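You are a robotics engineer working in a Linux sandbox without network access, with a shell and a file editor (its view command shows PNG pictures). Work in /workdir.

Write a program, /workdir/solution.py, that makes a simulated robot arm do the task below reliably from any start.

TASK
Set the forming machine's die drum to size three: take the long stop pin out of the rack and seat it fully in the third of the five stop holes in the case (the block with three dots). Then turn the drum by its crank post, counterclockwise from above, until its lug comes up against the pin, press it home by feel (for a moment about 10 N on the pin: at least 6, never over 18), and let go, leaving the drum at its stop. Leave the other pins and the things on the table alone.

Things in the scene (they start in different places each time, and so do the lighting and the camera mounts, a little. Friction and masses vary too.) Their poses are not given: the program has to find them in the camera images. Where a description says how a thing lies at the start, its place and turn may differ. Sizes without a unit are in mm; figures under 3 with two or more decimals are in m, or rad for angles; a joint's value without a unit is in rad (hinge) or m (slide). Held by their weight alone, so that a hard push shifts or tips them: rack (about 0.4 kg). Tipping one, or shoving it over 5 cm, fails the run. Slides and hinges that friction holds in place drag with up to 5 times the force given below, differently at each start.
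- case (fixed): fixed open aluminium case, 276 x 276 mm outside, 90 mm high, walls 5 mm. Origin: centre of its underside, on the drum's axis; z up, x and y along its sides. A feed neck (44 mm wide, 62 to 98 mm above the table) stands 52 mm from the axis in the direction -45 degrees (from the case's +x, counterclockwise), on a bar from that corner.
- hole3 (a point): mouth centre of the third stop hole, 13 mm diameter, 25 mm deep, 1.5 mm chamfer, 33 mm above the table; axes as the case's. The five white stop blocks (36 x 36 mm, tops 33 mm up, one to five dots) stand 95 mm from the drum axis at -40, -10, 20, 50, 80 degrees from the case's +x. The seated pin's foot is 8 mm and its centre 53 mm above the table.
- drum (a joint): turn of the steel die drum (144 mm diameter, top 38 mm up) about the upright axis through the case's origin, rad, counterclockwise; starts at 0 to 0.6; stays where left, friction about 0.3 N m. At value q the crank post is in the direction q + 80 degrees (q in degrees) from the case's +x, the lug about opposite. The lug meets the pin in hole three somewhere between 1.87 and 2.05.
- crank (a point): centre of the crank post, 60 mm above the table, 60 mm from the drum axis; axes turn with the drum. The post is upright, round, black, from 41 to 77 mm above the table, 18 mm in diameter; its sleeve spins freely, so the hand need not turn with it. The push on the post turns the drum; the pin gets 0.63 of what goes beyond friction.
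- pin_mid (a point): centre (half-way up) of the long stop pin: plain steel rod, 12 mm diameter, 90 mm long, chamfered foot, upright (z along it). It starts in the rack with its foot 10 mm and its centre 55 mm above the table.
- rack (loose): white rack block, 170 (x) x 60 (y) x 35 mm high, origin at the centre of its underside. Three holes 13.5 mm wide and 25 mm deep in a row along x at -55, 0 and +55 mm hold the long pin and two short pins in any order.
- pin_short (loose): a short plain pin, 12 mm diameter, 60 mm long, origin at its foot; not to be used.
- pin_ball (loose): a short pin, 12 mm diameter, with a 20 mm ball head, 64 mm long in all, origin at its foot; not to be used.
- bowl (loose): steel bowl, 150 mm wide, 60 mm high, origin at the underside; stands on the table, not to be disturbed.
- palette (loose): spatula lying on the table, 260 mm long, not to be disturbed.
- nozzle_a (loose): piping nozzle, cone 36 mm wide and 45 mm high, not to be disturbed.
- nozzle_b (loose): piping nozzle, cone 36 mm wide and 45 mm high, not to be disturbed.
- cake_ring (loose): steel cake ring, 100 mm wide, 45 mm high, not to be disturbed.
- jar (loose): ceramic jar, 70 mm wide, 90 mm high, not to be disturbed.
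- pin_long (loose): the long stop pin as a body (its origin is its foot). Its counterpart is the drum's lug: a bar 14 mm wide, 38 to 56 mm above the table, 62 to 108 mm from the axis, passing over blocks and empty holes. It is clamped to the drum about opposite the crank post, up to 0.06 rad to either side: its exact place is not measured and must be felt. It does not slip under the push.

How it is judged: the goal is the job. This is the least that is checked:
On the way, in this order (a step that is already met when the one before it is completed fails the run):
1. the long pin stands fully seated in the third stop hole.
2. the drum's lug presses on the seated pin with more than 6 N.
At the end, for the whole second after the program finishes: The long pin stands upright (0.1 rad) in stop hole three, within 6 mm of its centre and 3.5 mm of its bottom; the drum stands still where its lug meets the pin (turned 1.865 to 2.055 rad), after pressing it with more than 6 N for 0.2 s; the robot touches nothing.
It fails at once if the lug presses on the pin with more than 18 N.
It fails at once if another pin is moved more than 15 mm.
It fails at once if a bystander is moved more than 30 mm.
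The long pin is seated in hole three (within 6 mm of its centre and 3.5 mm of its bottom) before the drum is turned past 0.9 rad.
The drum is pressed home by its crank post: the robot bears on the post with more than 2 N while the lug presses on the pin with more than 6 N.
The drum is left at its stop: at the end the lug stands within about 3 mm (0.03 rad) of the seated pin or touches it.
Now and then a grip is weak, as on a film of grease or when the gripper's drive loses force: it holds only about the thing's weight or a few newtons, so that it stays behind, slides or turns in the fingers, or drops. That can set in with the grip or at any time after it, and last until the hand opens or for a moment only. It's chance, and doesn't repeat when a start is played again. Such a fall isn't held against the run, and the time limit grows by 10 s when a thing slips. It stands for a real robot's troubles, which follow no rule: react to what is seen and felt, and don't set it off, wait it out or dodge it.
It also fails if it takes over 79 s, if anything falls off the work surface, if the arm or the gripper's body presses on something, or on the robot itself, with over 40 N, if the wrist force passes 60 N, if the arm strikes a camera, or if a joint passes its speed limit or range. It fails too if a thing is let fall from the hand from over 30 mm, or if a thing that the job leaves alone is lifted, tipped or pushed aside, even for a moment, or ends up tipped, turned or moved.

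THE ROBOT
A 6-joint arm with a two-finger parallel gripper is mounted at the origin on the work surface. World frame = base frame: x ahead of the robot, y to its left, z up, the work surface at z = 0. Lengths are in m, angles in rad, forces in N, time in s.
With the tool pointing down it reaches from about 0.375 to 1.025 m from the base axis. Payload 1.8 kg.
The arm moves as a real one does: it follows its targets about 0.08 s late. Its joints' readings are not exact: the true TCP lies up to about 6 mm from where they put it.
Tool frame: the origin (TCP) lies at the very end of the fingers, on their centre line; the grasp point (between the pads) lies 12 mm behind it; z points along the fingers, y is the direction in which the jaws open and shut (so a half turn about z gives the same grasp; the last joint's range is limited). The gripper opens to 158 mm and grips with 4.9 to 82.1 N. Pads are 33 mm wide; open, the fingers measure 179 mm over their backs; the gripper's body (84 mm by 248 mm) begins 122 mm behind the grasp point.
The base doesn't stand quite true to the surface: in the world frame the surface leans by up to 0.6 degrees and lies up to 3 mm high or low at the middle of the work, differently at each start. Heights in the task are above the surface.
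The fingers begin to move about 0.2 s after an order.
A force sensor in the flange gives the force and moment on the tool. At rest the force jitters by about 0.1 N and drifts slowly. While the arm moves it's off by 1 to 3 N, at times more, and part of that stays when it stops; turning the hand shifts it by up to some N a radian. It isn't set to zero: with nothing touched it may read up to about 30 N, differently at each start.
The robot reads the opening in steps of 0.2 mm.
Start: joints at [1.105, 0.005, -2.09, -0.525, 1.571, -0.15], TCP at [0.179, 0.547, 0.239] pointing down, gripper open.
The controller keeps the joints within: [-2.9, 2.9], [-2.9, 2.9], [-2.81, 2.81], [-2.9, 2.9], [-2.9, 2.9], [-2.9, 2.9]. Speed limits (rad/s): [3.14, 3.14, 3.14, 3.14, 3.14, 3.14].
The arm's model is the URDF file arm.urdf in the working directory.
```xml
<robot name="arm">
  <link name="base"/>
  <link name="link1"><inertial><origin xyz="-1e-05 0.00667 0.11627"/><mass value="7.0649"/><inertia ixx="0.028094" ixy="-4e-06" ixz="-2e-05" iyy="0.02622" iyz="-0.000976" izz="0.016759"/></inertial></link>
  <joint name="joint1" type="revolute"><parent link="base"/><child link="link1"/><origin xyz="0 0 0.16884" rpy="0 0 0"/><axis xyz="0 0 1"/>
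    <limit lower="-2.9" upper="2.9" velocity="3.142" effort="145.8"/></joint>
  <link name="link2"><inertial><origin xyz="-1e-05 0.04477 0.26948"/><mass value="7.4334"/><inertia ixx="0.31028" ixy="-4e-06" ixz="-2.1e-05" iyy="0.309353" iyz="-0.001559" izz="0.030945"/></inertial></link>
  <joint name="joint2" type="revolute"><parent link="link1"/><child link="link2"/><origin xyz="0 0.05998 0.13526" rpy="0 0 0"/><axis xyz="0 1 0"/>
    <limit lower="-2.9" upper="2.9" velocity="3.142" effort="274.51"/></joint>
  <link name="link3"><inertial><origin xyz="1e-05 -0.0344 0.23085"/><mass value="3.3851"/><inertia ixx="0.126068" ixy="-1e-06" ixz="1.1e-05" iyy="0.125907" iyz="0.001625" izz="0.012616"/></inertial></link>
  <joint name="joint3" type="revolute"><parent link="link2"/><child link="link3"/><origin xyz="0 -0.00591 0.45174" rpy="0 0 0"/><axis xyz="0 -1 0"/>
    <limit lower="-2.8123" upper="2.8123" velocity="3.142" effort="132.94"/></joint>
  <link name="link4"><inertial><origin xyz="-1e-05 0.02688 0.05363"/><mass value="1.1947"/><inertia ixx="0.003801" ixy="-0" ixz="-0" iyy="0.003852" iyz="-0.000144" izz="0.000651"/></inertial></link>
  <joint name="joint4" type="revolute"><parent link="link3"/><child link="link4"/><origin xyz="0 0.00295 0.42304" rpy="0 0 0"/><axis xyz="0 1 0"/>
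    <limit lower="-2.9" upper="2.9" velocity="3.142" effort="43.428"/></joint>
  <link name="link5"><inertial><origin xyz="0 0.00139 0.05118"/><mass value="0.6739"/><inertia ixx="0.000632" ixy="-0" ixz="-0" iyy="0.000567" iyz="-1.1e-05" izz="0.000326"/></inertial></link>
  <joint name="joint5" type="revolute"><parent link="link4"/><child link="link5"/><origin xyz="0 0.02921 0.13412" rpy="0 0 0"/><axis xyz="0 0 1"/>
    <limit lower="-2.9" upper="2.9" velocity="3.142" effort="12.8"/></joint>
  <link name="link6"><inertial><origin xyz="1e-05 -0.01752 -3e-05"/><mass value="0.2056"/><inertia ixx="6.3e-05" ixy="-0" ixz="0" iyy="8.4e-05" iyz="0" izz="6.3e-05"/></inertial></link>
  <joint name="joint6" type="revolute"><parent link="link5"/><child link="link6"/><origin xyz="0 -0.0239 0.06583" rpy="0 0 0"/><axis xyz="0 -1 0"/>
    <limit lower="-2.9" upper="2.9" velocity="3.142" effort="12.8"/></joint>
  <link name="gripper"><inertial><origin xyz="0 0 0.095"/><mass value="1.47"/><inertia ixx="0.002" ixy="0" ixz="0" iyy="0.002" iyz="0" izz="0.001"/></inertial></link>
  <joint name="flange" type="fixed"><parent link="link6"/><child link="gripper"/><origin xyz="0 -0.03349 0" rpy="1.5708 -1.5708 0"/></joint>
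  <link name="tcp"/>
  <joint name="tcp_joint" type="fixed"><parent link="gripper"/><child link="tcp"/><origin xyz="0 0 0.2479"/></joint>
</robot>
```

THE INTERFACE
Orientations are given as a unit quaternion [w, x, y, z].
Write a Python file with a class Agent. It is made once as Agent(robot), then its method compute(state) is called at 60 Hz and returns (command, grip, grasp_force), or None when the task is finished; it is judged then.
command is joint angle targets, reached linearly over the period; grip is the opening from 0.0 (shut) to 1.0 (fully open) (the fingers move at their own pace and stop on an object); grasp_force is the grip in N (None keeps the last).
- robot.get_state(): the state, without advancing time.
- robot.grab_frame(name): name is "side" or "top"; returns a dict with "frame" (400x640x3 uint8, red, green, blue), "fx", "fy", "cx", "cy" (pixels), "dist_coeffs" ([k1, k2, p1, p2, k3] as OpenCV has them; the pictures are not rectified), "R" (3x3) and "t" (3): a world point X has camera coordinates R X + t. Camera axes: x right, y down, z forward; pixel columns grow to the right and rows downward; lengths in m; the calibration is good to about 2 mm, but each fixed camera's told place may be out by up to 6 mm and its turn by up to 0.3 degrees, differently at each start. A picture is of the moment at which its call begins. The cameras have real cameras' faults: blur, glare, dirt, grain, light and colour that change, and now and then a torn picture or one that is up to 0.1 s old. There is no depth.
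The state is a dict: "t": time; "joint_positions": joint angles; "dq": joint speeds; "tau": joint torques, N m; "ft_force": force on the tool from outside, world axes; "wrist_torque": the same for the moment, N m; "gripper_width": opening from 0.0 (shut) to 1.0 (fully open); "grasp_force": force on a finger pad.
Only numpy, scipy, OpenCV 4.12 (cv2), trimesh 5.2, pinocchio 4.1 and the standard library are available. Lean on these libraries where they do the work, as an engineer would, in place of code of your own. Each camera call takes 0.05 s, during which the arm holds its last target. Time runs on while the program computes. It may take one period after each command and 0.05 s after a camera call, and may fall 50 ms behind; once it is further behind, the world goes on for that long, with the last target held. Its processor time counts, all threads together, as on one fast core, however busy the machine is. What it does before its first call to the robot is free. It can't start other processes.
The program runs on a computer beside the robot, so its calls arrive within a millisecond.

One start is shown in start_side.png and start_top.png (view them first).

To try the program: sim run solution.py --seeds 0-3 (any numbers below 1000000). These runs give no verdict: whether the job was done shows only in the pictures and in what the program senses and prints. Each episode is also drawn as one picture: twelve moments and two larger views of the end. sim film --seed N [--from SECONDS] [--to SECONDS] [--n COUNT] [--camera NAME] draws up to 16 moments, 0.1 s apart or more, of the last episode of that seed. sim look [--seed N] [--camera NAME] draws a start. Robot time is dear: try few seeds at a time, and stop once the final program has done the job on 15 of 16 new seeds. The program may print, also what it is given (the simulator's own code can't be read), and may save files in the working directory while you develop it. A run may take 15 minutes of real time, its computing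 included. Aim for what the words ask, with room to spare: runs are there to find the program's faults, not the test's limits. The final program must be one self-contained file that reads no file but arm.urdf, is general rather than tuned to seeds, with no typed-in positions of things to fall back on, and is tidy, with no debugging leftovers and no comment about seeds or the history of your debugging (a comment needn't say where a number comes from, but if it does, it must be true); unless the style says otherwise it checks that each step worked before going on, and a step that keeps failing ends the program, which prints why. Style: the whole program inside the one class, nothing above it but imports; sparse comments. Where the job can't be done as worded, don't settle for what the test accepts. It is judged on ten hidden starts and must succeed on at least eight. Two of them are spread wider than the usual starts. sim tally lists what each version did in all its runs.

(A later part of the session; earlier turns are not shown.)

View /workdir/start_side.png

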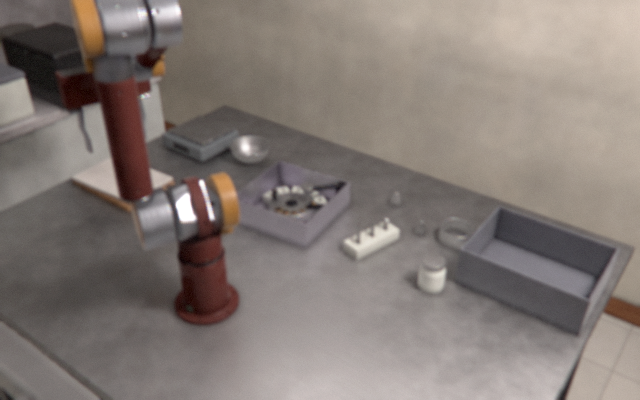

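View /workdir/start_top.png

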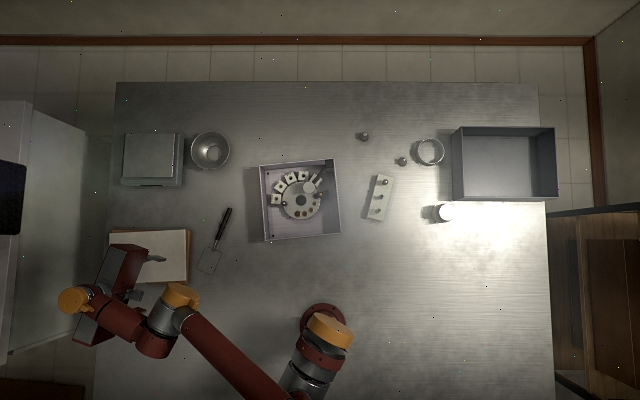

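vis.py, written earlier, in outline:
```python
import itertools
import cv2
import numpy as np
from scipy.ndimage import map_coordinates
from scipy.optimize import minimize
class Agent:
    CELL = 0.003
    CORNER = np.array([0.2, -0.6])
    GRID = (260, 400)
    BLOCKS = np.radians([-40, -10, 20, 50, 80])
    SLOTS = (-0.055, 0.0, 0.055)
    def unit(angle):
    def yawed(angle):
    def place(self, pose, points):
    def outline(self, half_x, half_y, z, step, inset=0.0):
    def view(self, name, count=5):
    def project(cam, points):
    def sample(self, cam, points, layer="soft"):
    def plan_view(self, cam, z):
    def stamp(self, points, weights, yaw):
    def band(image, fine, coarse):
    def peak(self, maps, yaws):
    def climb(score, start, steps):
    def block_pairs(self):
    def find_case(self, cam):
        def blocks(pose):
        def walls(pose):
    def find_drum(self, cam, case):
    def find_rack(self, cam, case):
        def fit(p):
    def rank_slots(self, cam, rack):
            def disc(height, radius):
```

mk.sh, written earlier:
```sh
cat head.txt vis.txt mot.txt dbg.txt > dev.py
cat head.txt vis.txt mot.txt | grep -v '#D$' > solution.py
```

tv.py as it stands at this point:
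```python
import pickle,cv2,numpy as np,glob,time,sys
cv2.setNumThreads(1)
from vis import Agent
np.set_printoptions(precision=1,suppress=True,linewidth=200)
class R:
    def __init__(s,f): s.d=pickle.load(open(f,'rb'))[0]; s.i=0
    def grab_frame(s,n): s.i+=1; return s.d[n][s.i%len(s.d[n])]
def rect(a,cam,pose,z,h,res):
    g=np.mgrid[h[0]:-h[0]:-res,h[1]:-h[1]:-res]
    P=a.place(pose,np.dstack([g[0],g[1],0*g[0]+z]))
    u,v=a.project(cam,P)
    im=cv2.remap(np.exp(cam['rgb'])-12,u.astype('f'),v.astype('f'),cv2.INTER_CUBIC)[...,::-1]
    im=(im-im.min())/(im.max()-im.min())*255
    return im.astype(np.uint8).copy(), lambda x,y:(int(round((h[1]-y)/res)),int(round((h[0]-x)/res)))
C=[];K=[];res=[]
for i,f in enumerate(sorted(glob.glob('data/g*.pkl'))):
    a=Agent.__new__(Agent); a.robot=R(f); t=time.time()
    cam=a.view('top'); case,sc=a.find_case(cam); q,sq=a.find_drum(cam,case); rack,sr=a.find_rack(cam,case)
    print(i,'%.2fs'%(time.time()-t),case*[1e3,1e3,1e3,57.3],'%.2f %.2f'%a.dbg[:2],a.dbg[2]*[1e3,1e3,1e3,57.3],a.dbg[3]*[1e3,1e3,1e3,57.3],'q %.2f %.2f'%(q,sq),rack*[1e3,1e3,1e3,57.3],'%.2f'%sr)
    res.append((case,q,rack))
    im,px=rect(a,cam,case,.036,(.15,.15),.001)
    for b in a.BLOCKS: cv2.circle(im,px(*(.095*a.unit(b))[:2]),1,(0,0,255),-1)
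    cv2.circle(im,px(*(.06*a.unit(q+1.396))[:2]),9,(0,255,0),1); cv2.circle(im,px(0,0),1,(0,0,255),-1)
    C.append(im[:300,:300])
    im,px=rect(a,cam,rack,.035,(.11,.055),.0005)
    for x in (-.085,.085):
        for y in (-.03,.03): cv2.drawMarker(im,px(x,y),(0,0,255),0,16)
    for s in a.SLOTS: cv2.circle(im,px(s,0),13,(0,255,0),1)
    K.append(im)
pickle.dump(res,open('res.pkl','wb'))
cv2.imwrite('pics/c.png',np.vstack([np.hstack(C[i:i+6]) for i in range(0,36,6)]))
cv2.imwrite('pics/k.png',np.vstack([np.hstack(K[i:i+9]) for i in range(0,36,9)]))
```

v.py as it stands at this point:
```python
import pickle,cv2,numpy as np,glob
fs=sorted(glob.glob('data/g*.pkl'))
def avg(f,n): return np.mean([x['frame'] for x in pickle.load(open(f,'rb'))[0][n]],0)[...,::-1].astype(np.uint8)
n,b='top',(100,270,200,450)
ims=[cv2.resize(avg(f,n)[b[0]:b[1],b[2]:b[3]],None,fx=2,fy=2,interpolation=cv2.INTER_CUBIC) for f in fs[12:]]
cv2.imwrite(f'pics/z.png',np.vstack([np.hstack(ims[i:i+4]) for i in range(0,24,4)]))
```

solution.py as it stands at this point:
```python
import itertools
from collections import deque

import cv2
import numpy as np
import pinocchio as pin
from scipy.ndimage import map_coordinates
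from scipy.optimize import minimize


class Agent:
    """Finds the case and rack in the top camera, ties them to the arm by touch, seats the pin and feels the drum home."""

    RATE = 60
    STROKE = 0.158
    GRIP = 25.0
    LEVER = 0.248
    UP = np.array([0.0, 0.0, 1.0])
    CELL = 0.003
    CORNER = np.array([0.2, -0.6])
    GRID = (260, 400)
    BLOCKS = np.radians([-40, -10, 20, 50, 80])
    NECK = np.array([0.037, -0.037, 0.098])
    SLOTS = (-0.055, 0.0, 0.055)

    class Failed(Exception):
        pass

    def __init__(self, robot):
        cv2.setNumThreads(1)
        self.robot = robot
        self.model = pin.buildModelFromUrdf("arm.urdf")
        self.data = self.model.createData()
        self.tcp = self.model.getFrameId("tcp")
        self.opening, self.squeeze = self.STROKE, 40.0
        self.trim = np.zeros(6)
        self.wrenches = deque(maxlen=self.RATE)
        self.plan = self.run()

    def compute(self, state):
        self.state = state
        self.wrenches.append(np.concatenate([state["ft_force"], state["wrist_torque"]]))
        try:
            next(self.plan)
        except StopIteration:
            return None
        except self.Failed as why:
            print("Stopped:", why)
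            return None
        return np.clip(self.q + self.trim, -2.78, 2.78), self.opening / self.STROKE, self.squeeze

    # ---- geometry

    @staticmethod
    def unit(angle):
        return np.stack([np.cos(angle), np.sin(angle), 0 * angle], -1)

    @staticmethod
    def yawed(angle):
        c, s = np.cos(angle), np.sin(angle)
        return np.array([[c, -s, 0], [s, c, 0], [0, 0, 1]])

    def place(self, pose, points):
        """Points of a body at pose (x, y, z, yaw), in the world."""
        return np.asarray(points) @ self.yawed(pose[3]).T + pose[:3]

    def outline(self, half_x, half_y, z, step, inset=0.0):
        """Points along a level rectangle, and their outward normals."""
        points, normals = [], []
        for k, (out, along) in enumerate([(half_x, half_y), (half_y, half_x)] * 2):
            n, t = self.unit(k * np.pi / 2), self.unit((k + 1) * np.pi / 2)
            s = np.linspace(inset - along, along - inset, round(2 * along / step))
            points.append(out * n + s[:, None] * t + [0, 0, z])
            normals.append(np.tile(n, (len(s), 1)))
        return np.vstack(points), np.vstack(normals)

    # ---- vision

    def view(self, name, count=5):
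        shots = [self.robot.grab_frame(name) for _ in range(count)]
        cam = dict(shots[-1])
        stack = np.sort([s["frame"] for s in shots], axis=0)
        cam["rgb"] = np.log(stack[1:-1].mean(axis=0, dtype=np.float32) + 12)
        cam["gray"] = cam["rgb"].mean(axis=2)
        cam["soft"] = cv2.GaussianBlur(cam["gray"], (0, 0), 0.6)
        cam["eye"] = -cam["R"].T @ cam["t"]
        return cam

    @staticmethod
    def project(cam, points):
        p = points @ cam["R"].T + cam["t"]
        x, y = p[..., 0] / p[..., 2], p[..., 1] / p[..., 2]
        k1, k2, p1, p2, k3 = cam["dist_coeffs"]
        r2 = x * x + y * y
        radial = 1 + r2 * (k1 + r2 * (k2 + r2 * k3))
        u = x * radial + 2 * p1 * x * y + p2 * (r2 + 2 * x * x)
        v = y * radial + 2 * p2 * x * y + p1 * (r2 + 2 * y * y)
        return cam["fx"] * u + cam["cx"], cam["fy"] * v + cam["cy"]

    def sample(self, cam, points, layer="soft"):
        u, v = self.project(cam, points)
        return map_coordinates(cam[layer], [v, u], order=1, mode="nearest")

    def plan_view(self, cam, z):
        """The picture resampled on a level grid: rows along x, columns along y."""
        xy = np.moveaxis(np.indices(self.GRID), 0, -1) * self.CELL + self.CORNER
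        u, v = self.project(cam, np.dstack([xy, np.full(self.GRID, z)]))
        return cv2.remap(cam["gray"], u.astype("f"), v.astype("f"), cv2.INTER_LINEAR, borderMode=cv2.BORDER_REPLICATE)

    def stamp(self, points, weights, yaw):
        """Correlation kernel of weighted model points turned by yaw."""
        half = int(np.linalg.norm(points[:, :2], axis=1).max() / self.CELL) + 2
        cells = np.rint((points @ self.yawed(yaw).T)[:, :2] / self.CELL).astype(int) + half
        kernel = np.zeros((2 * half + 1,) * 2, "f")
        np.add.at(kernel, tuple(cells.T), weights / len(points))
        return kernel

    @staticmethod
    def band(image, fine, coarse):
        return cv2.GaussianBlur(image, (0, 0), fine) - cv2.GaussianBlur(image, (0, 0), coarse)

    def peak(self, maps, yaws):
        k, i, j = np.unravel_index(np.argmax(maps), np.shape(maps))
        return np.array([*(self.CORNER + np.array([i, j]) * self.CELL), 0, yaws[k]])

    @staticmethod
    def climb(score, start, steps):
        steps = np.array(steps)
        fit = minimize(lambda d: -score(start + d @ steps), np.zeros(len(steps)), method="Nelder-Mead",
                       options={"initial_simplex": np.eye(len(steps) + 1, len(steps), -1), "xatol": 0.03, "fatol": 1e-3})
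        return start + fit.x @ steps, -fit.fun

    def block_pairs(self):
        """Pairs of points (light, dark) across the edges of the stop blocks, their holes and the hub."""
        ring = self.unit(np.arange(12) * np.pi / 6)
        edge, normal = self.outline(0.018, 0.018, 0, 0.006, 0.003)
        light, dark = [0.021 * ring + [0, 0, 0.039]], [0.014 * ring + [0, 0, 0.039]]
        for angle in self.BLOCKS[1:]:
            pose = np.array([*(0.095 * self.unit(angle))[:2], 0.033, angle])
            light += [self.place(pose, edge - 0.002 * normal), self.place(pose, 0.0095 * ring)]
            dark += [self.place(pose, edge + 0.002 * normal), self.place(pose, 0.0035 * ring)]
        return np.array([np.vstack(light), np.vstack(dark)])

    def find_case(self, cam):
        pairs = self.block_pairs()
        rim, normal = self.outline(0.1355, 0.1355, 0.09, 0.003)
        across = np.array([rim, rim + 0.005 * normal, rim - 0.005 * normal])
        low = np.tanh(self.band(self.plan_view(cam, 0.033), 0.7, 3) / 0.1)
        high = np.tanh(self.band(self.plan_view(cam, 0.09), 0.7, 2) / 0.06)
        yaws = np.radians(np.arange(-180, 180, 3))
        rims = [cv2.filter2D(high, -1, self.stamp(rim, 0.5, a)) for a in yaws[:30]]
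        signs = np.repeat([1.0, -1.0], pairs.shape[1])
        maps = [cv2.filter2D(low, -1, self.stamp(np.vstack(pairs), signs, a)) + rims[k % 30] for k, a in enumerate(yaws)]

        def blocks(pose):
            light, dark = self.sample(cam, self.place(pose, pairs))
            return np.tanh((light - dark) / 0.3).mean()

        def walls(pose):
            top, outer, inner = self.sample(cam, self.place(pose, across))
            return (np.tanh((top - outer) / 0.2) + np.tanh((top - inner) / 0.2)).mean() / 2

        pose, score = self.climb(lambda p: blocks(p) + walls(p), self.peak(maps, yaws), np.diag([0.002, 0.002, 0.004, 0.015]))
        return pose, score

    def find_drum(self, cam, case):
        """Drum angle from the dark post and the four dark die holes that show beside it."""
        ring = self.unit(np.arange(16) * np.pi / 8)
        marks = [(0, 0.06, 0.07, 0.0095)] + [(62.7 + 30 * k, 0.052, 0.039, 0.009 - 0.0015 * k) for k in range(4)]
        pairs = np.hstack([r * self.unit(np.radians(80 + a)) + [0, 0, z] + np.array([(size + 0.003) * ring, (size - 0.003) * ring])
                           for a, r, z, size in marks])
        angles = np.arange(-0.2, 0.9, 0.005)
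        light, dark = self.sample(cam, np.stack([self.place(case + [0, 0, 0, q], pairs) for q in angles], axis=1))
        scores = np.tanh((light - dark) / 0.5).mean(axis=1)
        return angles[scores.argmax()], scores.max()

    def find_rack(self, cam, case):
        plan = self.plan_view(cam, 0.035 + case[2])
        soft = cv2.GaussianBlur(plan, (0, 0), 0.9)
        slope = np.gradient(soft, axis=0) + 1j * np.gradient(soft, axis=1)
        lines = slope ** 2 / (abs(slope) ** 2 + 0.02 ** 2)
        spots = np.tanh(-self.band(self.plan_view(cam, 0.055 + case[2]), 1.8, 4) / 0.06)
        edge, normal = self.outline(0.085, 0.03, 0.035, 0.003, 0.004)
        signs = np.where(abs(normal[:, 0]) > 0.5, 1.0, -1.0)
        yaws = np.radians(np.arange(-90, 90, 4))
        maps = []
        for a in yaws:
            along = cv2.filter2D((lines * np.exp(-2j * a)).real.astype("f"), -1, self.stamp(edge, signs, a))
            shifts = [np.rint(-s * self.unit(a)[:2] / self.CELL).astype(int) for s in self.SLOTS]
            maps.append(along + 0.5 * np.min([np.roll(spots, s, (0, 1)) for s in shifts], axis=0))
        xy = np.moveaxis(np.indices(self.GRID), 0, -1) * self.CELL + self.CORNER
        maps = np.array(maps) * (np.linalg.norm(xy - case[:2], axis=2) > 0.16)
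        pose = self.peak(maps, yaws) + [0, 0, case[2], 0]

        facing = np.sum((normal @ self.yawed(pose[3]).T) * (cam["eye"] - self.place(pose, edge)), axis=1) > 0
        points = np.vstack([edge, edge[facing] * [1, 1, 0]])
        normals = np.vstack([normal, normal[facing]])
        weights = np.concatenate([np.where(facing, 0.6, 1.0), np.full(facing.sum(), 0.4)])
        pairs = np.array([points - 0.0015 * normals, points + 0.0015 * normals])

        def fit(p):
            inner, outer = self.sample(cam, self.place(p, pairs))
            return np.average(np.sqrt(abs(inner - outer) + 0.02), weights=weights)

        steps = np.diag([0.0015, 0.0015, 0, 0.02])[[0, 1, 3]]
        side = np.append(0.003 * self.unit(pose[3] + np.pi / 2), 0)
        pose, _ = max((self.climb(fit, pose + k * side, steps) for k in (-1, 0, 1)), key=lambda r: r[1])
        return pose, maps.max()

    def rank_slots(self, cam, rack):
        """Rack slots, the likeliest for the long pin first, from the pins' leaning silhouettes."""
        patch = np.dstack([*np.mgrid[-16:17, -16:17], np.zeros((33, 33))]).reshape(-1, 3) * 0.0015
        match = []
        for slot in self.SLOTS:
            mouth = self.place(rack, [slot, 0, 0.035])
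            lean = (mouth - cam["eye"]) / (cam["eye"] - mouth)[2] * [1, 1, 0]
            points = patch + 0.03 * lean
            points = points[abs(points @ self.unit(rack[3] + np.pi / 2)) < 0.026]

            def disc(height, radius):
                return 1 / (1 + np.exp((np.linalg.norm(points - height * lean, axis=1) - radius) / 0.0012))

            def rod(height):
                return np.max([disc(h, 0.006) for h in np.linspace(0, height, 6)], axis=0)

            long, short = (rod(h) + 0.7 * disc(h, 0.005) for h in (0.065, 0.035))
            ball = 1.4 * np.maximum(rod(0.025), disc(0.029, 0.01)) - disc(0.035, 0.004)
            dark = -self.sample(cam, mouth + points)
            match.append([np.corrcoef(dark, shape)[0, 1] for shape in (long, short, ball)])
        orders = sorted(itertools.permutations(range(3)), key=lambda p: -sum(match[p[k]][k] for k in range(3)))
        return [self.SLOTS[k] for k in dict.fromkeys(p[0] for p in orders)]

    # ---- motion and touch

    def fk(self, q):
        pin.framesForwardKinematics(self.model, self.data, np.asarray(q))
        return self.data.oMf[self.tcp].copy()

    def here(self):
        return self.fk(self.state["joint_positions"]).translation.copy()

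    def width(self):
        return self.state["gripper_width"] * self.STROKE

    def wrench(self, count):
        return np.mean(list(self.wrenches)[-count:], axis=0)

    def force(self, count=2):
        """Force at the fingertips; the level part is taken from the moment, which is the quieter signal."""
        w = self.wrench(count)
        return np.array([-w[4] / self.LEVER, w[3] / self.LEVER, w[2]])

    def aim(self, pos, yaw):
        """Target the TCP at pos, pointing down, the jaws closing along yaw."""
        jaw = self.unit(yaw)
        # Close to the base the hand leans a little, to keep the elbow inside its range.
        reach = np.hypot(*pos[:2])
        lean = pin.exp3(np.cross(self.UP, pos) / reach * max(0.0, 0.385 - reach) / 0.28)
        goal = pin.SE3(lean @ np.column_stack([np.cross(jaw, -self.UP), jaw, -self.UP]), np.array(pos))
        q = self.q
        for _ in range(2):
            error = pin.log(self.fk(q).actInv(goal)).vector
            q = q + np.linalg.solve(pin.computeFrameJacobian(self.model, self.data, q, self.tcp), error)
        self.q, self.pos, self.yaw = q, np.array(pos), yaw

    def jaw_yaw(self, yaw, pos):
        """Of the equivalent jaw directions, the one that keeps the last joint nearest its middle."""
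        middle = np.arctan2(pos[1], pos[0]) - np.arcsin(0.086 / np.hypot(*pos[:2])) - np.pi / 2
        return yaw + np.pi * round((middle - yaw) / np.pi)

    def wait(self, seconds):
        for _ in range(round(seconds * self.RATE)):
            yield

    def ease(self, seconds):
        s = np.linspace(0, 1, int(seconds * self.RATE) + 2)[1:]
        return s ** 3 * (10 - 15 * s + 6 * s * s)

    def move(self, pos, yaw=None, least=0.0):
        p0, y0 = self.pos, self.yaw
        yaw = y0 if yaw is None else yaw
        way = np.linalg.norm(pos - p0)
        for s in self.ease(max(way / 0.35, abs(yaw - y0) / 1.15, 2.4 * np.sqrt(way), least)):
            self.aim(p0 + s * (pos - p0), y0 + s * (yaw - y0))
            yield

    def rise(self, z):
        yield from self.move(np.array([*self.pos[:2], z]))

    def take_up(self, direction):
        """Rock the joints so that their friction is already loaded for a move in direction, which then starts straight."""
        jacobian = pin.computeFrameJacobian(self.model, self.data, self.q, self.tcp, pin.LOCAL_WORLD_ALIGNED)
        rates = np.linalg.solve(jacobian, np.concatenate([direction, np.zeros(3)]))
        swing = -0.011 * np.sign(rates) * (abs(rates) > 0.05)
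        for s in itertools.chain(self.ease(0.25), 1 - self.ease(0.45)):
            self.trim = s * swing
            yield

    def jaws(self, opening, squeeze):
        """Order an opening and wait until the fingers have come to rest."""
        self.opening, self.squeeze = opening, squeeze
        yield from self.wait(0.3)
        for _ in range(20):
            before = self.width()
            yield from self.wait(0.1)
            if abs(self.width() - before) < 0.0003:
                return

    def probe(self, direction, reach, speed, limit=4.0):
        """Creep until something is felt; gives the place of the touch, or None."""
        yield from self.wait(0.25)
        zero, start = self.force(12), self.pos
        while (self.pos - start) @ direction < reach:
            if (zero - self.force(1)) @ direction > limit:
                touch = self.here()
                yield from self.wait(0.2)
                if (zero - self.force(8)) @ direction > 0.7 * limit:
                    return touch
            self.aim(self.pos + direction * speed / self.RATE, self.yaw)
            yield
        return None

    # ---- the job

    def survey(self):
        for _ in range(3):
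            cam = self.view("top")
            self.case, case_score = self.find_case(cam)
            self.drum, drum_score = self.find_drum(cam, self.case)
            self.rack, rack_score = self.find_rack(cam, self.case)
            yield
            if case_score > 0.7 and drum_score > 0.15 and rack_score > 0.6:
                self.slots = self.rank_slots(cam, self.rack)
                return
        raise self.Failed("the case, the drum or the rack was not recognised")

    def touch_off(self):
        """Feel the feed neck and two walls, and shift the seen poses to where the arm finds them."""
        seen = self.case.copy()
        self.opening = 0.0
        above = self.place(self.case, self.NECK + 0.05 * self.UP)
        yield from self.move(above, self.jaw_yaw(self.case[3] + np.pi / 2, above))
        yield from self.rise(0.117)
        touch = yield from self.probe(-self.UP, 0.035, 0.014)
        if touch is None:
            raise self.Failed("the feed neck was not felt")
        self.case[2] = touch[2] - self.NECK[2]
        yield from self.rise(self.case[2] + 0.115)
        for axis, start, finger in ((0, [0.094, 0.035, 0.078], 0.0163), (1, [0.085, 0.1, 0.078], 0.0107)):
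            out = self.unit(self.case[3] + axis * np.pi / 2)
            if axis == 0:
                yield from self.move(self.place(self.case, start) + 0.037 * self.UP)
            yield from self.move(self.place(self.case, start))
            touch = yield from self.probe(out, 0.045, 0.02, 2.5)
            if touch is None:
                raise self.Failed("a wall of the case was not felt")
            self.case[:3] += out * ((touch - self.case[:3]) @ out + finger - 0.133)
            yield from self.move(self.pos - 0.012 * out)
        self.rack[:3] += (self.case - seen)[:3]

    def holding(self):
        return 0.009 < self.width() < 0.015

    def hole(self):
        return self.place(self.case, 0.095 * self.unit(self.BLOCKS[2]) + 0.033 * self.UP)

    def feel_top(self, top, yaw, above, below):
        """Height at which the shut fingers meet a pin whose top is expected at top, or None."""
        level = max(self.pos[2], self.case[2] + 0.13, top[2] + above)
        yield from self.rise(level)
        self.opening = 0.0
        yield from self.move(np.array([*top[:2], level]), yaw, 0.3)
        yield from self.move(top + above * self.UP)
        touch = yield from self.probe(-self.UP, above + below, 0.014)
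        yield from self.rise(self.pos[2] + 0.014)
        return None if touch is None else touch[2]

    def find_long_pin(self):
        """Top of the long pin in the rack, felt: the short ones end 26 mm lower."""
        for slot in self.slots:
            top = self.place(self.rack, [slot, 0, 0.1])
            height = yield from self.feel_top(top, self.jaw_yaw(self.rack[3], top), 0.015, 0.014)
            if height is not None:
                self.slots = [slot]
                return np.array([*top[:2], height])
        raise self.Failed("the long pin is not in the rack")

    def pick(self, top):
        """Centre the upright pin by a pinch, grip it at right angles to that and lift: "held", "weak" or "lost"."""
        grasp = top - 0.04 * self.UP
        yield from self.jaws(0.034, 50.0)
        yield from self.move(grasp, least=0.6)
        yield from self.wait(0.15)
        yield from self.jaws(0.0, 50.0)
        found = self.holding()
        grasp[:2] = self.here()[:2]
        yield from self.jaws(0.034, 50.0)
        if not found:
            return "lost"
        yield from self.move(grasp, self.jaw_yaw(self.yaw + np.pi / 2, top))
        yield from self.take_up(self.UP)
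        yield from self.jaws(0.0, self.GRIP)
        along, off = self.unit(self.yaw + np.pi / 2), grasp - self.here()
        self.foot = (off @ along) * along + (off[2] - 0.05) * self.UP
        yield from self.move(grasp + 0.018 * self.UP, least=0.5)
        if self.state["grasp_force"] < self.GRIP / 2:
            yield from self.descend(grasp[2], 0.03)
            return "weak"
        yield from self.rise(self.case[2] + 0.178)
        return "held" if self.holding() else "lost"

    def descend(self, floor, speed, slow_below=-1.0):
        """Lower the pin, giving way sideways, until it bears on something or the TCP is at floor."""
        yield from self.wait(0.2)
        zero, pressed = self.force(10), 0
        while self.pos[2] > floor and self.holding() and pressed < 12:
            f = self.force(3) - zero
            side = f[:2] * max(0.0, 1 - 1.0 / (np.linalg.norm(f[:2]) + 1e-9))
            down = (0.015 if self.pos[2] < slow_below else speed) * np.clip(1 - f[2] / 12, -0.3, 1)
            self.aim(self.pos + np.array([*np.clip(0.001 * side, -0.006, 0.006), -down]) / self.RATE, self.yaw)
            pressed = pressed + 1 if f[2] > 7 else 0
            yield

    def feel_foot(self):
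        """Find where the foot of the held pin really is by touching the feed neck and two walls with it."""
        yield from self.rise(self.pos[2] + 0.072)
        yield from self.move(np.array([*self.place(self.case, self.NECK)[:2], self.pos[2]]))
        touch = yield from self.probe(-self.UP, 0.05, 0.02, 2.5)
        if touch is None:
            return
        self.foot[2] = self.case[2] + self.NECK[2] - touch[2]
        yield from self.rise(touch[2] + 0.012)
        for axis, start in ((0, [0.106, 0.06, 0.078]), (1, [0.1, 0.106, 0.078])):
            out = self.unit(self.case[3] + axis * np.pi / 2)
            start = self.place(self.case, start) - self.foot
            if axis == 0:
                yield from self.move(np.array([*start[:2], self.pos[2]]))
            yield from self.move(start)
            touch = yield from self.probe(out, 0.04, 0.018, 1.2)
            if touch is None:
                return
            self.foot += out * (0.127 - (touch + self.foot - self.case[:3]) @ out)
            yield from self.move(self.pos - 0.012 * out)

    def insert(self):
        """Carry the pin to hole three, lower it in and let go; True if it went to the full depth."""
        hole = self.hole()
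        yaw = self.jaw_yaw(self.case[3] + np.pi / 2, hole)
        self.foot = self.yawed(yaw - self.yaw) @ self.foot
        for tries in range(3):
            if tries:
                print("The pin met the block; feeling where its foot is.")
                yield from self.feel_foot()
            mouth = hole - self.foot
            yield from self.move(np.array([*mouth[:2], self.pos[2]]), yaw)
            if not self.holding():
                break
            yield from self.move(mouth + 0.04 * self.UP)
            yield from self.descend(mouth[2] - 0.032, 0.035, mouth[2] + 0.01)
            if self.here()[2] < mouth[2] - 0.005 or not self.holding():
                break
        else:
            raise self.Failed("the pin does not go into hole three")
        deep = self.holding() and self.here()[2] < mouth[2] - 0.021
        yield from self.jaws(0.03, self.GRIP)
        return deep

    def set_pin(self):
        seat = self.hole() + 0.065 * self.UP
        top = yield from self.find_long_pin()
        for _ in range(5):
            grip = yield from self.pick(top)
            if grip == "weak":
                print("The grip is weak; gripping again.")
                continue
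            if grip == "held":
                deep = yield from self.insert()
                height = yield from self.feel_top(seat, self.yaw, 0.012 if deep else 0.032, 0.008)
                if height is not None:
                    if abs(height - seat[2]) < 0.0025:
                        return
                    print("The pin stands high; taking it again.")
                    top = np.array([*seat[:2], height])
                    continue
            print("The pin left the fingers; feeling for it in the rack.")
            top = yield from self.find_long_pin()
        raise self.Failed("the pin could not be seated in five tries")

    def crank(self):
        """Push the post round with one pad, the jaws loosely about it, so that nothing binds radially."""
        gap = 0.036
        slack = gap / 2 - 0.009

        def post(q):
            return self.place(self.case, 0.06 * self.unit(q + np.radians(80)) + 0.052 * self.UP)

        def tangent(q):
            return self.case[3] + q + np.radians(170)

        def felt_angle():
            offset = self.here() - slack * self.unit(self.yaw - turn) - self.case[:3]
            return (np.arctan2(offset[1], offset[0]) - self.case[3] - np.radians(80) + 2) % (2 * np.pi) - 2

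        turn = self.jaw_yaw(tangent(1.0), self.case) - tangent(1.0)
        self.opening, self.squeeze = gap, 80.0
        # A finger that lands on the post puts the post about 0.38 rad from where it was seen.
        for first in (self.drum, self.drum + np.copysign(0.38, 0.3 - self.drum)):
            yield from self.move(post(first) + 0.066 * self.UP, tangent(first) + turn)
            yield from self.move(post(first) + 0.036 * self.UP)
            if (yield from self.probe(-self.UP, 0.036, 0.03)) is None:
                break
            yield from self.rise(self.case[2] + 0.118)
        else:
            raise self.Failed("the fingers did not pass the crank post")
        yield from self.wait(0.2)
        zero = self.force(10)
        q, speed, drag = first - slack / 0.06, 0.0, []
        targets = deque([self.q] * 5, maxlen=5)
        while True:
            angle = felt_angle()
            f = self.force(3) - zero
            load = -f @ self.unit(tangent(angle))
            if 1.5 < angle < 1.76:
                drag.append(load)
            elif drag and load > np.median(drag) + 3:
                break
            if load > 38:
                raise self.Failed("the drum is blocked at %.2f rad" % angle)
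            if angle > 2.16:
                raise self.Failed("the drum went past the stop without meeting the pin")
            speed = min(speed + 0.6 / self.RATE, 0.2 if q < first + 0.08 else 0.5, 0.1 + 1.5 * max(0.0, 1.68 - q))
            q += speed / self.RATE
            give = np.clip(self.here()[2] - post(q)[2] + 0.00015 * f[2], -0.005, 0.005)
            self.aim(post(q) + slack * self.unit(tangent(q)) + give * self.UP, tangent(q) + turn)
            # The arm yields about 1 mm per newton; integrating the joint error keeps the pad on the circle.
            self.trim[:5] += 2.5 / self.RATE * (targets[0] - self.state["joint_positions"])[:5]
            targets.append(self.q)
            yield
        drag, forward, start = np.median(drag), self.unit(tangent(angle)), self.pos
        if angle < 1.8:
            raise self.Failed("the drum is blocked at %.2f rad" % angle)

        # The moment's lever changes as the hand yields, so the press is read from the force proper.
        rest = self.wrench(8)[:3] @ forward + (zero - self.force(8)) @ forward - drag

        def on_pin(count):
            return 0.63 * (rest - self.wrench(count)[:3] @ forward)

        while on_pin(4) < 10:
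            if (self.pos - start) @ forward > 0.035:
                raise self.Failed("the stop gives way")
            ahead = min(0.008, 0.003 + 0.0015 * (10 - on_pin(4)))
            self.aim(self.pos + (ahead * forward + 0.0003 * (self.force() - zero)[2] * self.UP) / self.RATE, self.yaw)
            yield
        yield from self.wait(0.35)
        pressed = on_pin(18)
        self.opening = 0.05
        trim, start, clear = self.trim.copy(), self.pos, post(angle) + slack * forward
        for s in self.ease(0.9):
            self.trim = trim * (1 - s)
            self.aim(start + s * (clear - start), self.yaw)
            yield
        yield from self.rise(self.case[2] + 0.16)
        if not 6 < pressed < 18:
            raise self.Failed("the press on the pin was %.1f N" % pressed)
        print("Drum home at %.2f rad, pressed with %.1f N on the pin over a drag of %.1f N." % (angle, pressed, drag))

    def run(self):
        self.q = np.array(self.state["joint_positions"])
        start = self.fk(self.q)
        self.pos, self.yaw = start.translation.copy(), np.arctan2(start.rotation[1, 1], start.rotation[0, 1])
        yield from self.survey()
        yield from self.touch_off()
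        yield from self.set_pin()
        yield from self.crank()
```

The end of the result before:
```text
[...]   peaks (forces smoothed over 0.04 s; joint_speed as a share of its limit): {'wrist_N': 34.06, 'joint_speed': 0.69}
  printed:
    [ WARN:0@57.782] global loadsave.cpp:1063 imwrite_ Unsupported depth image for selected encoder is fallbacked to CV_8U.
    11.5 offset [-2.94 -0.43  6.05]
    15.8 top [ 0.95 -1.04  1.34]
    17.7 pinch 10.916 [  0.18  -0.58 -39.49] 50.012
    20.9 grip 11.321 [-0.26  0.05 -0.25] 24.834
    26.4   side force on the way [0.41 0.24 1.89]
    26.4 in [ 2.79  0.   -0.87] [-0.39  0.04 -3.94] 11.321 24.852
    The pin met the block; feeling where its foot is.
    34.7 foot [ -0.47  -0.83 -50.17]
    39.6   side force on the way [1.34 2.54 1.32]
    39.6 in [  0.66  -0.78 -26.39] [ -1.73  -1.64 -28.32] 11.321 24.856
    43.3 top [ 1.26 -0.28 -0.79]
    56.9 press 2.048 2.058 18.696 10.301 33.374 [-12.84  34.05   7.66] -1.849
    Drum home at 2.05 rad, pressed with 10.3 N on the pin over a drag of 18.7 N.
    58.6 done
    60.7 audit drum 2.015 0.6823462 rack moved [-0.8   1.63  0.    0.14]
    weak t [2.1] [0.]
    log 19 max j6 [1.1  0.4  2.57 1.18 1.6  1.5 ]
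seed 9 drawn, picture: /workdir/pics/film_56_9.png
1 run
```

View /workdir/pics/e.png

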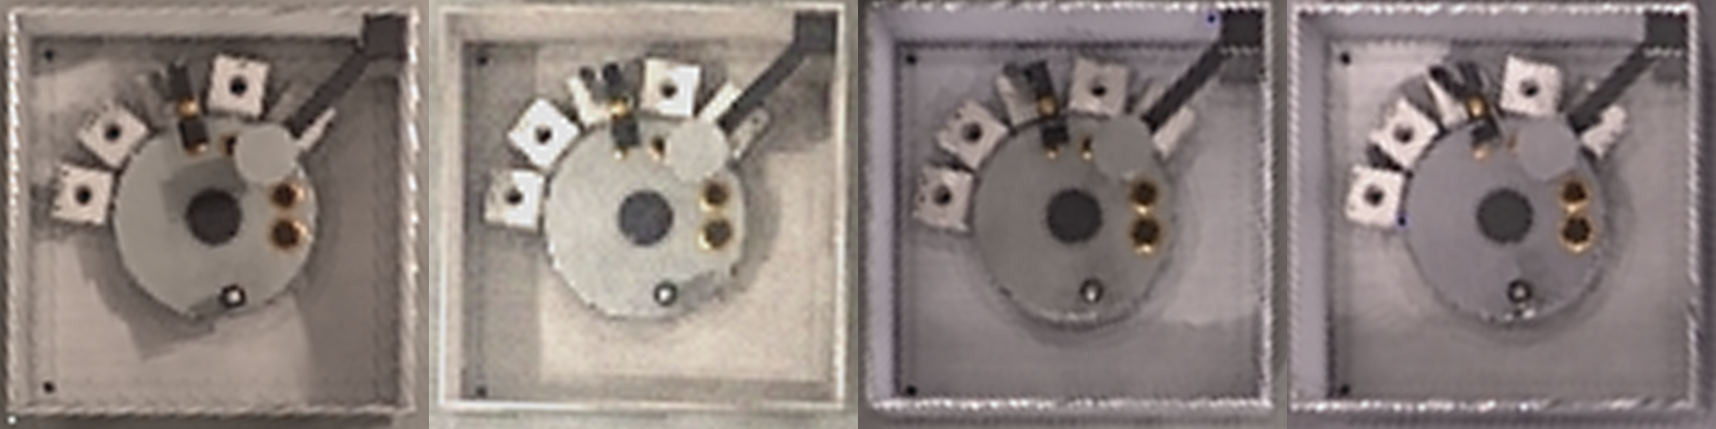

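```bash
cd /workdir; sed -n '/---- motion/,$p' solution.py; awk 'length>125' solution.py; grep -n 'self.tag\|note(' solution.py
```

```text
    # ---- motion and touch

    def fk(self, q):
        pin.framesForwardKinematics(self.model, self.data, np.asarray(q))
        return self.data.oMf[self.tcp].copy()

    def here(self):
        return self.fk(self.state["joint_positions"]).translation.copy()

    def width(self):
        return self.state["gripper_width"] * self.STROKE

    def wrench(self, count):
        return np.mean(list(self.wrenches)[-count:], axis=0)

    def force(self, count=2):
        """Force at the fingertips; the level part is taken from the moment, which is the quieter signal."""
        w = self.wrench(count)
        return np.array([-w[4] / self.LEVER, w[3] / self.LEVER, w[2]])

    def aim(self, pos, yaw):
        """Target the TCP at pos, pointing down, the jaws closing along yaw."""
        jaw = self.unit(yaw)
        # Close to the base the hand leans a little, to keep the elbow inside its range.
        reach = np.hypot(*pos[:2])
        lean = pin.exp3(np.cross(self.UP, pos) / reach * max(0.0, 0.385 - reach) / 0.28)
        goal = pin.SE3(lean @ np.column_stack([np.cross(jaw, -self.UP), jaw, -self.UP]), np.array(pos))
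        q = self.q
        for _ in range(2):
            error = pin.log(self.fk(q).actInv(goal)).vector
            q = q + np.linalg.solve(pin.computeFrameJacobian(self.model, self.data, q, self.tcp), error)
        self.q, self.pos, self.yaw = q, np.array(pos), yaw

    def jaw_yaw(self, yaw, pos):
        """Of the equivalent jaw directions, the one that keeps the last joint nearest its middle."""
        middle = np.arctan2(pos[1], pos[0]) - np.arcsin(0.086 / np.hypot(*pos[:2])) - np.pi / 2
        return yaw + np.pi * round((middle - yaw) / np.pi)

    def wait(self, seconds):
        for _ in range(round(seconds * self.RATE)):
            yield

    def ease(self, seconds):
        s = np.linspace(0, 1, int(seconds * self.RATE) + 2)[1:]
        return s ** 3 * (10 - 15 * s + 6 * s * s)

    def move(self, pos, yaw=None, least=0.0):
        p0, y0 = self.pos, self.yaw
        yaw = y0 if yaw is None else yaw
        way = np.linalg.norm(pos - p0)
        for s in self.ease(max(way / 0.35, abs(yaw - y0) / 1.15, 2.4 * np.sqrt(way), least)):
            self.aim(p0 + s * (pos - p0), y0 + s * (yaw - y0))
            yield

    def rise(self, z):
        yield from self.move(np.array([*self.pos[:2], z]))

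    def take_up(self, direction):
        """Rock the joints so that their friction is already loaded for a move in direction, which then starts straight."""
        jacobian = pin.computeFrameJacobian(self.model, self.data, self.q, self.tcp, pin.LOCAL_WORLD_ALIGNED)
        rates = np.linalg.solve(jacobian, np.concatenate([direction, np.zeros(3)]))
        swing = -0.011 * np.sign(rates) * (abs(rates) > 0.05)
        for s in itertools.chain(self.ease(0.25), 1 - self.ease(0.45)):
            self.trim = s * swing
            yield

    def jaws(self, opening, squeeze):
        """Order an opening and wait until the fingers have come to rest."""
        self.opening, self.squeeze = opening, squeeze
        yield from self.wait(0.3)
        for _ in range(20):
            before = self.width()
            yield from self.wait(0.1)
            if abs(self.width() - before) < 0.0003:
                return

    def probe(self, direction, reach, speed, limit=4.0):
        """Creep until something is felt; gives the place of the touch, or None."""
        yield from self.wait(0.25)
        zero, start = self.force(12), self.pos
        while (self.pos - start) @ direction < reach:
            if (zero - self.force(1)) @ direction > limit:
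                touch = self.here()
                yield from self.wait(0.2)
                if (zero - self.force(8)) @ direction > 0.7 * limit:
                    return touch
            self.aim(self.pos + direction * speed / self.RATE, self.yaw)
            yield
        return None

    # ---- the job

    def survey(self):
        for _ in range(3):
            cam = self.view("top")
            self.case, case_score = self.find_case(cam)
            self.drum, drum_score = self.find_drum(cam, self.case)
            self.rack, rack_score = self.find_rack(cam, self.case)
            yield
            if case_score > 0.7 and drum_score > 0.15 and rack_score > 0.6:
                self.slots = self.rank_slots(cam, self.rack)
                return
        raise self.Failed("the case, the drum or the rack was not recognised")

    def touch_off(self):
        """Feel the feed neck and two walls, and shift the seen poses to where the arm finds them."""
        seen = self.case.copy()
        self.opening = 0.0
        above = self.place(self.case, self.NECK + 0.05 * self.UP)
        yield from self.move(above, self.jaw_yaw(self.case[3] + np.pi / 2, above))
        yield from self.rise(0.117)
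        touch = yield from self.probe(-self.UP, 0.035, 0.014)
        if touch is None:
            raise self.Failed("the feed neck was not felt")
        self.case[2] = touch[2] - self.NECK[2]
        yield from self.rise(self.case[2] + 0.115)
        for axis, start, finger in ((0, [0.094, 0.035, 0.078], 0.0163), (1, [0.085, 0.1, 0.078], 0.0107)):
            out = self.unit(self.case[3] + axis * np.pi / 2)
            if axis == 0:
                yield from self.move(self.place(self.case, start) + 0.037 * self.UP)
            yield from self.move(self.place(self.case, start))
            touch = yield from self.probe(out, 0.045, 0.02, 2.5)
            if touch is None:
                raise self.Failed("a wall of the case was not felt")
            self.case[:3] += out * ((touch - self.case[:3]) @ out + finger - 0.133)
            yield from self.move(self.pos - 0.012 * out)
        self.rack[:3] += (self.case - seen)[:3]

    def holding(self):
        return 0.009 < self.width() < 0.015

    def hole(self):
        return self.place(self.case, 0.095 * self.unit(self.BLOCKS[2]) + 0.033 * self.UP)

    def feel_top(self, top, yaw, above, below):
        """Height at which the shut fingers meet a pin whose top is expected at top, or None."""
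        level = max(self.pos[2], self.case[2] + 0.13, top[2] + above)
        yield from self.rise(level)
        self.opening = 0.0
        yield from self.move(np.array([*top[:2], level]), yaw, 0.3)
        yield from self.move(top + above * self.UP)
        touch = yield from self.probe(-self.UP, above + below, 0.014)
        yield from self.rise(self.pos[2] + 0.014)
        return None if touch is None else touch[2]

    def find_long_pin(self):
        """Top of the long pin in the rack, felt: the short ones end 26 mm lower."""
        for slot in self.slots:
            top = self.place(self.rack, [slot, 0, 0.1])
            height = yield from self.feel_top(top, self.jaw_yaw(self.rack[3], top), 0.015, 0.014)
            if height is not None:
                self.slots = [slot]
                return np.array([*top[:2], height])
        raise self.Failed("the long pin is not in the rack")

    def pick(self, top):
        """Centre the upright pin by a pinch, grip it at right angles to that and lift: "held", "weak" or "lost"."""
        grasp = top - 0.04 * self.UP
        yield from self.jaws(0.034, 50.0)
        yield from self.move(grasp, least=0.6)
        yield from self.wait(0.15)
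        yield from self.jaws(0.0, 50.0)
        found = self.holding()
        grasp[:2] = self.here()[:2]
        yield from self.jaws(0.034, 50.0)
        if not found:
            return "lost"
        yield from self.move(grasp, self.jaw_yaw(self.yaw + np.pi / 2, top))
        yield from self.take_up(self.UP)
        yield from self.jaws(0.0, self.GRIP)
        along, off = self.unit(self.yaw + np.pi / 2), grasp - self.here()
        self.foot = (off @ along) * along + (off[2] - 0.05) * self.UP
        yield from self.move(grasp + 0.018 * self.UP, least=0.5)
        if self.state["grasp_force"] < self.GRIP / 2:
            yield from self.descend(grasp[2], 0.03)
            return "weak"
        yield from self.rise(self.case[2] + 0.178)
        return "held" if self.holding() else "lost"

    def descend(self, floor, speed, slow_below=-1.0):
        """Lower the pin, giving way sideways, until it bears on something or the TCP is at floor."""
        yield from self.wait(0.2)
        zero, pressed = self.force(10), 0
        while self.pos[2] > floor and self.holding() and pressed < 12:
            f = self.force(3) - zero
            side = f[:2] * max(0.0, 1 - 1.0 / (np.linalg.norm(f[:2]) + 1e-9))
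            down = (0.015 if self.pos[2] < slow_below else speed) * np.clip(1 - f[2] / 12, -0.3, 1)
            self.aim(self.pos + np.array([*np.clip(0.001 * side, -0.006, 0.006), -down]) / self.RATE, self.yaw)
            pressed = pressed + 1 if f[2] > 7 else 0
            yield

    def feel_foot(self):
        """Find where the foot of the held pin really is by touching the feed neck and two walls with it."""
        yield from self.rise(self.pos[2] + 0.072)
        yield from self.move(np.array([*self.place(self.case, self.NECK)[:2], self.pos[2]]))
        touch = yield from self.probe(-self.UP, 0.05, 0.02, 2.5)
        if touch is None:
            return
        self.foot[2] = self.case[2] + self.NECK[2] - touch[2]
        yield from self.rise(touch[2] + 0.012)
        for axis, start in ((0, [0.106, 0.06, 0.078]), (1, [0.1, 0.106, 0.078])):
            out = self.unit(self.case[3] + axis * np.pi / 2)
            start = self.place(self.case, start) - self.foot
            if axis == 0:
                yield from self.move(np.array([*start[:2], self.pos[2]]))
            yield from self.move(start)
            touch = yield from self.probe(out, 0.04, 0.018, 1.2)
            if touch is None:
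                return
            self.foot += out * (0.127 - (touch + self.foot - self.case[:3]) @ out)
            yield from self.move(self.pos - 0.012 * out)

    def insert(self):
        """Carry the pin to hole three, lower it in and let go; True if it went to the full depth."""
        hole = self.hole()
        yaw = self.jaw_yaw(self.case[3] + np.pi / 2, hole)
        self.foot = self.yawed(yaw - self.yaw) @ self.foot
        for tries in range(3):
            if tries:
                print("The pin met the block; feeling where its foot is.")
                yield from self.feel_foot()
            mouth = hole - self.foot
            yield from self.move(np.array([*mouth[:2], self.pos[2]]), yaw)
            if not self.holding():
                break
            yield from self.move(mouth + 0.04 * self.UP)
            yield from self.descend(mouth[2] - 0.032, 0.035, mouth[2] + 0.01)
            if self.here()[2] < mouth[2] - 0.005 or not self.holding():
                break
        else:
            raise self.Failed("the pin does not go into hole three")
        deep = self.holding() and self.here()[2] < mouth[2] - 0.021
        yield from self.jaws(0.03, self.GRIP)
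        return deep

    def set_pin(self):
        seat = self.hole() + 0.065 * self.UP
        top = yield from self.find_long_pin()
        for _ in range(5):
            grip = yield from self.pick(top)
            if grip == "weak":
                print("The grip is weak; gripping again.")
                continue
            if grip == "held":
                deep = yield from self.insert()
                height = yield from self.feel_top(seat, self.yaw, 0.012 if deep else 0.032, 0.008)
                if height is not None:
                    if abs(height - seat[2]) < 0.0025:
                        return
                    print("The pin stands high; taking it again.")
                    top = np.array([*seat[:2], height])
                    continue
            print("The pin left the fingers; feeling for it in the rack.")
            top = yield from self.find_long_pin()
        raise self.Failed("the pin could not be seated in five tries")

    def crank(self):
        """Push the post round with one pad, the jaws loosely about it, so that nothing binds radially."""
        gap = 0.036
        slack = gap / 2 - 0.009

        def post(q):
            return self.place(self.case, 0.06 * self.unit(q + np.radians(80)) + 0.052 * self.UP)

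        def tangent(q):
            return self.case[3] + q + np.radians(170)

        def felt_angle():
            offset = self.here() - slack * self.unit(self.yaw - turn) - self.case[:3]
            return (np.arctan2(offset[1], offset[0]) - self.case[3] - np.radians(80) + 2) % (2 * np.pi) - 2

        turn = self.jaw_yaw(tangent(1.0), self.case) - tangent(1.0)
        self.opening, self.squeeze = gap, 80.0
        # A finger that lands on the post puts the post about 0.38 rad from where it was seen.
        for first in (self.drum, self.drum + np.copysign(0.38, 0.3 - self.drum)):
            yield from self.move(post(first) + 0.066 * self.UP, tangent(first) + turn)
            yield from self.move(post(first) + 0.036 * self.UP)
            if (yield from self.probe(-self.UP, 0.036, 0.03)) is None:
                break
            yield from self.rise(self.case[2] + 0.118)
        else:
            raise self.Failed("the fingers did not pass the crank post")
        yield from self.wait(0.2)
        zero = self.force(10)
        q, speed, drag = first - slack / 0.06, 0.0, []
        targets = deque([self.q] * 5, maxlen=5)
        while True:
            angle = felt_angle()
            f = self.force(3) - zero
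            load = -f @ self.unit(tangent(angle))
            if 1.5 < angle < 1.76:
                drag.append(load)
            elif drag and load > np.median(drag) + 3:
                break
            if load > 38:
                raise self.Failed("the drum is blocked at %.2f rad" % angle)
            if angle > 2.16:
                raise self.Failed("the drum went past the stop without meeting the pin")
            speed = min(speed + 0.6 / self.RATE, 0.2 if q < first + 0.08 else 0.5, 0.1 + 1.5 * max(0.0, 1.68 - q))
            q += speed / self.RATE
            give = np.clip(self.here()[2] - post(q)[2] + 0.00015 * f[2], -0.005, 0.005)
            self.aim(post(q) + slack * self.unit(tangent(q)) + give * self.UP, tangent(q) + turn)
            # The arm yields about 1 mm per newton; integrating the joint error keeps the pad on the circle.
            self.trim[:5] += 2.5 / self.RATE * (targets[0] - self.state["joint_positions"])[:5]
            targets.append(self.q)
            yield
        drag, forward, start = np.median(drag), self.unit(tangent(angle)), self.pos
        if angle < 1.8:
            raise self.Failed("the drum is blocked at %.2f rad" % angle)

        # The moment's lever changes as the hand yields, so the press is read from the force proper.
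        rest = self.wrench(8)[:3] @ forward + (zero - self.force(8)) @ forward - drag

        def on_pin(count):
            return 0.63 * (rest - self.wrench(count)[:3] @ forward)

        while on_pin(4) < 10:
            if (self.pos - start) @ forward > 0.035:
                raise self.Failed("the stop gives way")
            ahead = min(0.008, 0.003 + 0.0015 * (10 - on_pin(4)))
            self.aim(self.pos + (ahead * forward + 0.0003 * (self.force() - zero)[2] * self.UP) / self.RATE, self.yaw)
            yield
        yield from self.wait(0.35)
        pressed = on_pin(18)
        self.opening = 0.05
        trim, start, clear = self.trim.copy(), self.pos, post(angle) + slack * forward
        for s in self.ease(0.9):
            self.trim = trim * (1 - s)
            self.aim(start + s * (clear - start), self.yaw)
            yield
        yield from self.rise(self.case[2] + 0.16)
        if not 6 < pressed < 18:
            raise self.Failed("the press on the pin was %.1f N" % pressed)
        print("Drum home at %.2f rad, pressed with %.1f N on the pin over a drag of %.1f N." % (angle, pressed, drag))

    def run(self):
        self.q = np.array(self.state["joint_positions"])
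        start = self.fk(self.q)
        self.pos, self.yaw = start.translation.copy(), np.arctan2(start.rotation[1, 1], start.rotation[0, 1])
        yield from self.survey()
        yield from self.touch_off()
        yield from self.set_pin()
        yield from self.crank()
        pose, score = self.climb(lambda p: blocks(p) + walls(p), self.peak(maps, yaws), np.diag([0.002, 0.002, 0.004, 0.015]))
        pairs = np.hstack([r * self.unit(np.radians(80 + a)) + [0, 0, z] + np.array([(size + 0.003) * ring, (size - 0.003) * ring])
```

```bash
cd /workdir; python - <<'E'
s=open('mot.txt').read()
def rep(a,b):
    global s
    assert s.count(a)==1,a
    s=s.replace(a,b)
rep("self.here()[2] < mouth[2] - 0.021","abs(mouth[2] - self.here()[2] - 0.025) < 0.004")
rep("self.pos[2] + 0.072","self.pos[2] + 0.1")
rep("def pick(self, top):","def pick(self, top, least_force):")
rep("< self.GRIP / 2","< least_force")
rep('''        for _ in range(5):
            grip = yield from self.pick(top)''','''        for tries in range(5):
            grip = yield from self.pick(top, self.GRIP * (0.85 if tries < 3 else 0.4))''')
rep('''"""Rock the joints so that their friction is already loaded for a move in direction, which then starts straight."""''','''"""Rock the joints to load their friction for a move in direction, which then starts without a swerve."""''')
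rep('''        for axis, start, finger in (''','''        # finger: half the size of the shut fingers, towards that wall
        for axis, start, finger in (''')
rep('''    def set_pin(self):
''','''    def set_pin(self):
        """Move the long pin to hole three until its top is felt at the seated height."""
''')
open('mot.txt','w').write(s)
s=open('vis.txt').read()
rep('''        pose, score = self.climb(lambda p: blocks(p) + walls(p), self.peak(maps, yaws), np.diag([0.002, 0.002, 0.004, 0.015]))
        return pose, score''','''        steps = np.diag([0.002, 0.002, 0.004, 0.015])
        return self.climb(lambda p: blocks(p) + walls(p), self.peak(maps, yaws), steps)''')
rep('''        pairs = np.hstack([r * self.unit(np.radians(80 + a)) + [0, 0, z] + np.array([(size + 0.003) * ring, (size - 0.003) * ring])
                           for a, r, z, size in marks])''','''        pairs = np.hstack([r * self.unit(np.radians(80 + a)) + [0, 0, z] + np.multiply.outer([size + 0.003, size - 0.003], ring)
                           for a, r, z, size in marks])'''.replace("[0, 0, z] + np.multiply","[0, 0, z]\n                           + np.multiply").replace("ring)\n                           for","ring) for"))
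rep('''    def find_case(self, cam):
''','''    def find_case(self, cam):
        """Pose of the case and its match, from the bright rim and the white blocks."""
''')
rep('''    def find_rack(self, cam, case):
''','''    def find_rack(self, cam, case):
        """Pose of the rack and its match, from three dark spots and an outline that may be light or dark."""
''')
open('vis.txt','w').write(s)
E
sh mk.sh; python - <<'E'
import pickle,glob,numpy as np
from solution import Agent
exec(open('tv.py').read().split('C=[]')[0].replace('from vis import Agent',''))
res=pickle.load(open('res.pkl','rb'))
for i,f in enumerate(sorted(glob.glob('data/g*.pkl'))[:4]):
    a=Agent(R(f)); list(a.survey()); print(abs(a.case-res[i][0]).max(),a.drum-res[i][1],a.slots)
E
sim run solution.py --seeds 1000-1007
```

```text
0.0 0.0 [0.0, -0.055, 0.055]
0.0 0.0 [-0.055, 0.055, 0.0]
0.0 0.0 [-0.055, 0.0, 0.055]
0.0 0.0 [-0.055, 0.0, 0.055]
seed 1000: ran (48.41 s, 1.11 s of it while the program computed)
  peaks (forces smoothed over 0.04 s; joint_speed as a share of its limit): {'wrist_N': 31.23, 'joint_speed': 0.72}
  printed:
    Drum home at 2.03 rad, pressed with 10.2 N on the pin over a drag of 17.3 N.
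seed 1001: ran (50.91 s, 1.12 s of it while the program computed)
  peaks (forces smoothed over 0.04 s; joint_speed as a share of its limit): {'wrist_N': 33.22, 'joint_speed': 0.68}
  printed:
    Drum home at 2.04 rad, pressed with 10.1 N on the pin over a drag of 18.9 N.
seed 1002: ran (49.35 s, 1.07 s of it while the program computed)
  peaks (forces smoothed over 0.04 s; joint_speed as a share of its limit): {'wrist_N': 26.54, 'joint_speed': 0.69}
  printed:
    Drum home at 2.00 rad, pressed with 10.2 N on the pin over a drag of 11.8 N.
seed 1003: ran (49.59 s, 1.14 s of it while the program computed)
  peaks (forces smoothed over 0.04 s; joint_speed as a share of its limit): {'wrist_N': 29.5, 'joint_speed': 0.71}
  printed:
    Drum home at 2.04 rad, pressed with 10.2 N on the pin over a drag of 16.1 N.
seed 1004: ran (49.26 s, 1.09 s of it while the program computed)
  peaks (forces smoothed over 0.04 s; joint_speed as a share of its limit): {'wrist_N': 33.44, 'joint_speed': 0.68}
  printed:
    Drum home at 1.97 rad, pressed with 10.2 N on the pin over a drag of 18.9 N.
seed 1005: ran (47.77 s, 1.12 s of it while the program computed)
  peaks (forces smoothed over 0.04 s; joint_speed as a share of its limit): {'wrist_N': 33.29, 'joint_speed': 0.73}
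  printed:
    Drum home at 1.95 rad, pressed with 10.3 N on the pin over a drag of 18.2 N.
seed 1006: ran (48.91 s, 1.11 s of it while the program computed)
  peaks (forces smoothed over 0.04 s; joint_speed as a share of its limit): {'wrist_N': 27.43, 'joint_speed': 0.7}
  printed:
    Drum home at 2.01 rad, pressed with 10.3 N on the pin over a drag of 12.3 N.
seed 1007: ran (48.68 s, 1.02 s of it while the program computed)
  peaks (forces smoothed over 0.04 s; joint_speed as a share of its limit): {'wrist_N': 32.86, 'joint_speed': 0.71}
  printed:
    Drum home at 2.05 rad, pressed with 10.2 N on the pin over a drag of 19.2 N.
seed 1000 drawn, picture: /workdir/pics/film_64_1000.png
seed 1001 drawn, picture: /workdir/pics/film_64_1001.png
seed 1002 drawn, picture: /workdir/pics/film_64_1002.png
seed 1003 drawn, picture: /workdir/pics/film_64_1003.png
seed 1004 drawn, picture: /workdir/pics/film_64_1004.png
seed 1005 drawn, picture: /workdir/pics/film_64_1005.png
seed 1006 drawn, picture: /workdir/pics/film_64_1006.png
seed 1007 drawn, picture: /workdir/pics/film_64_1007.png
8 run
```

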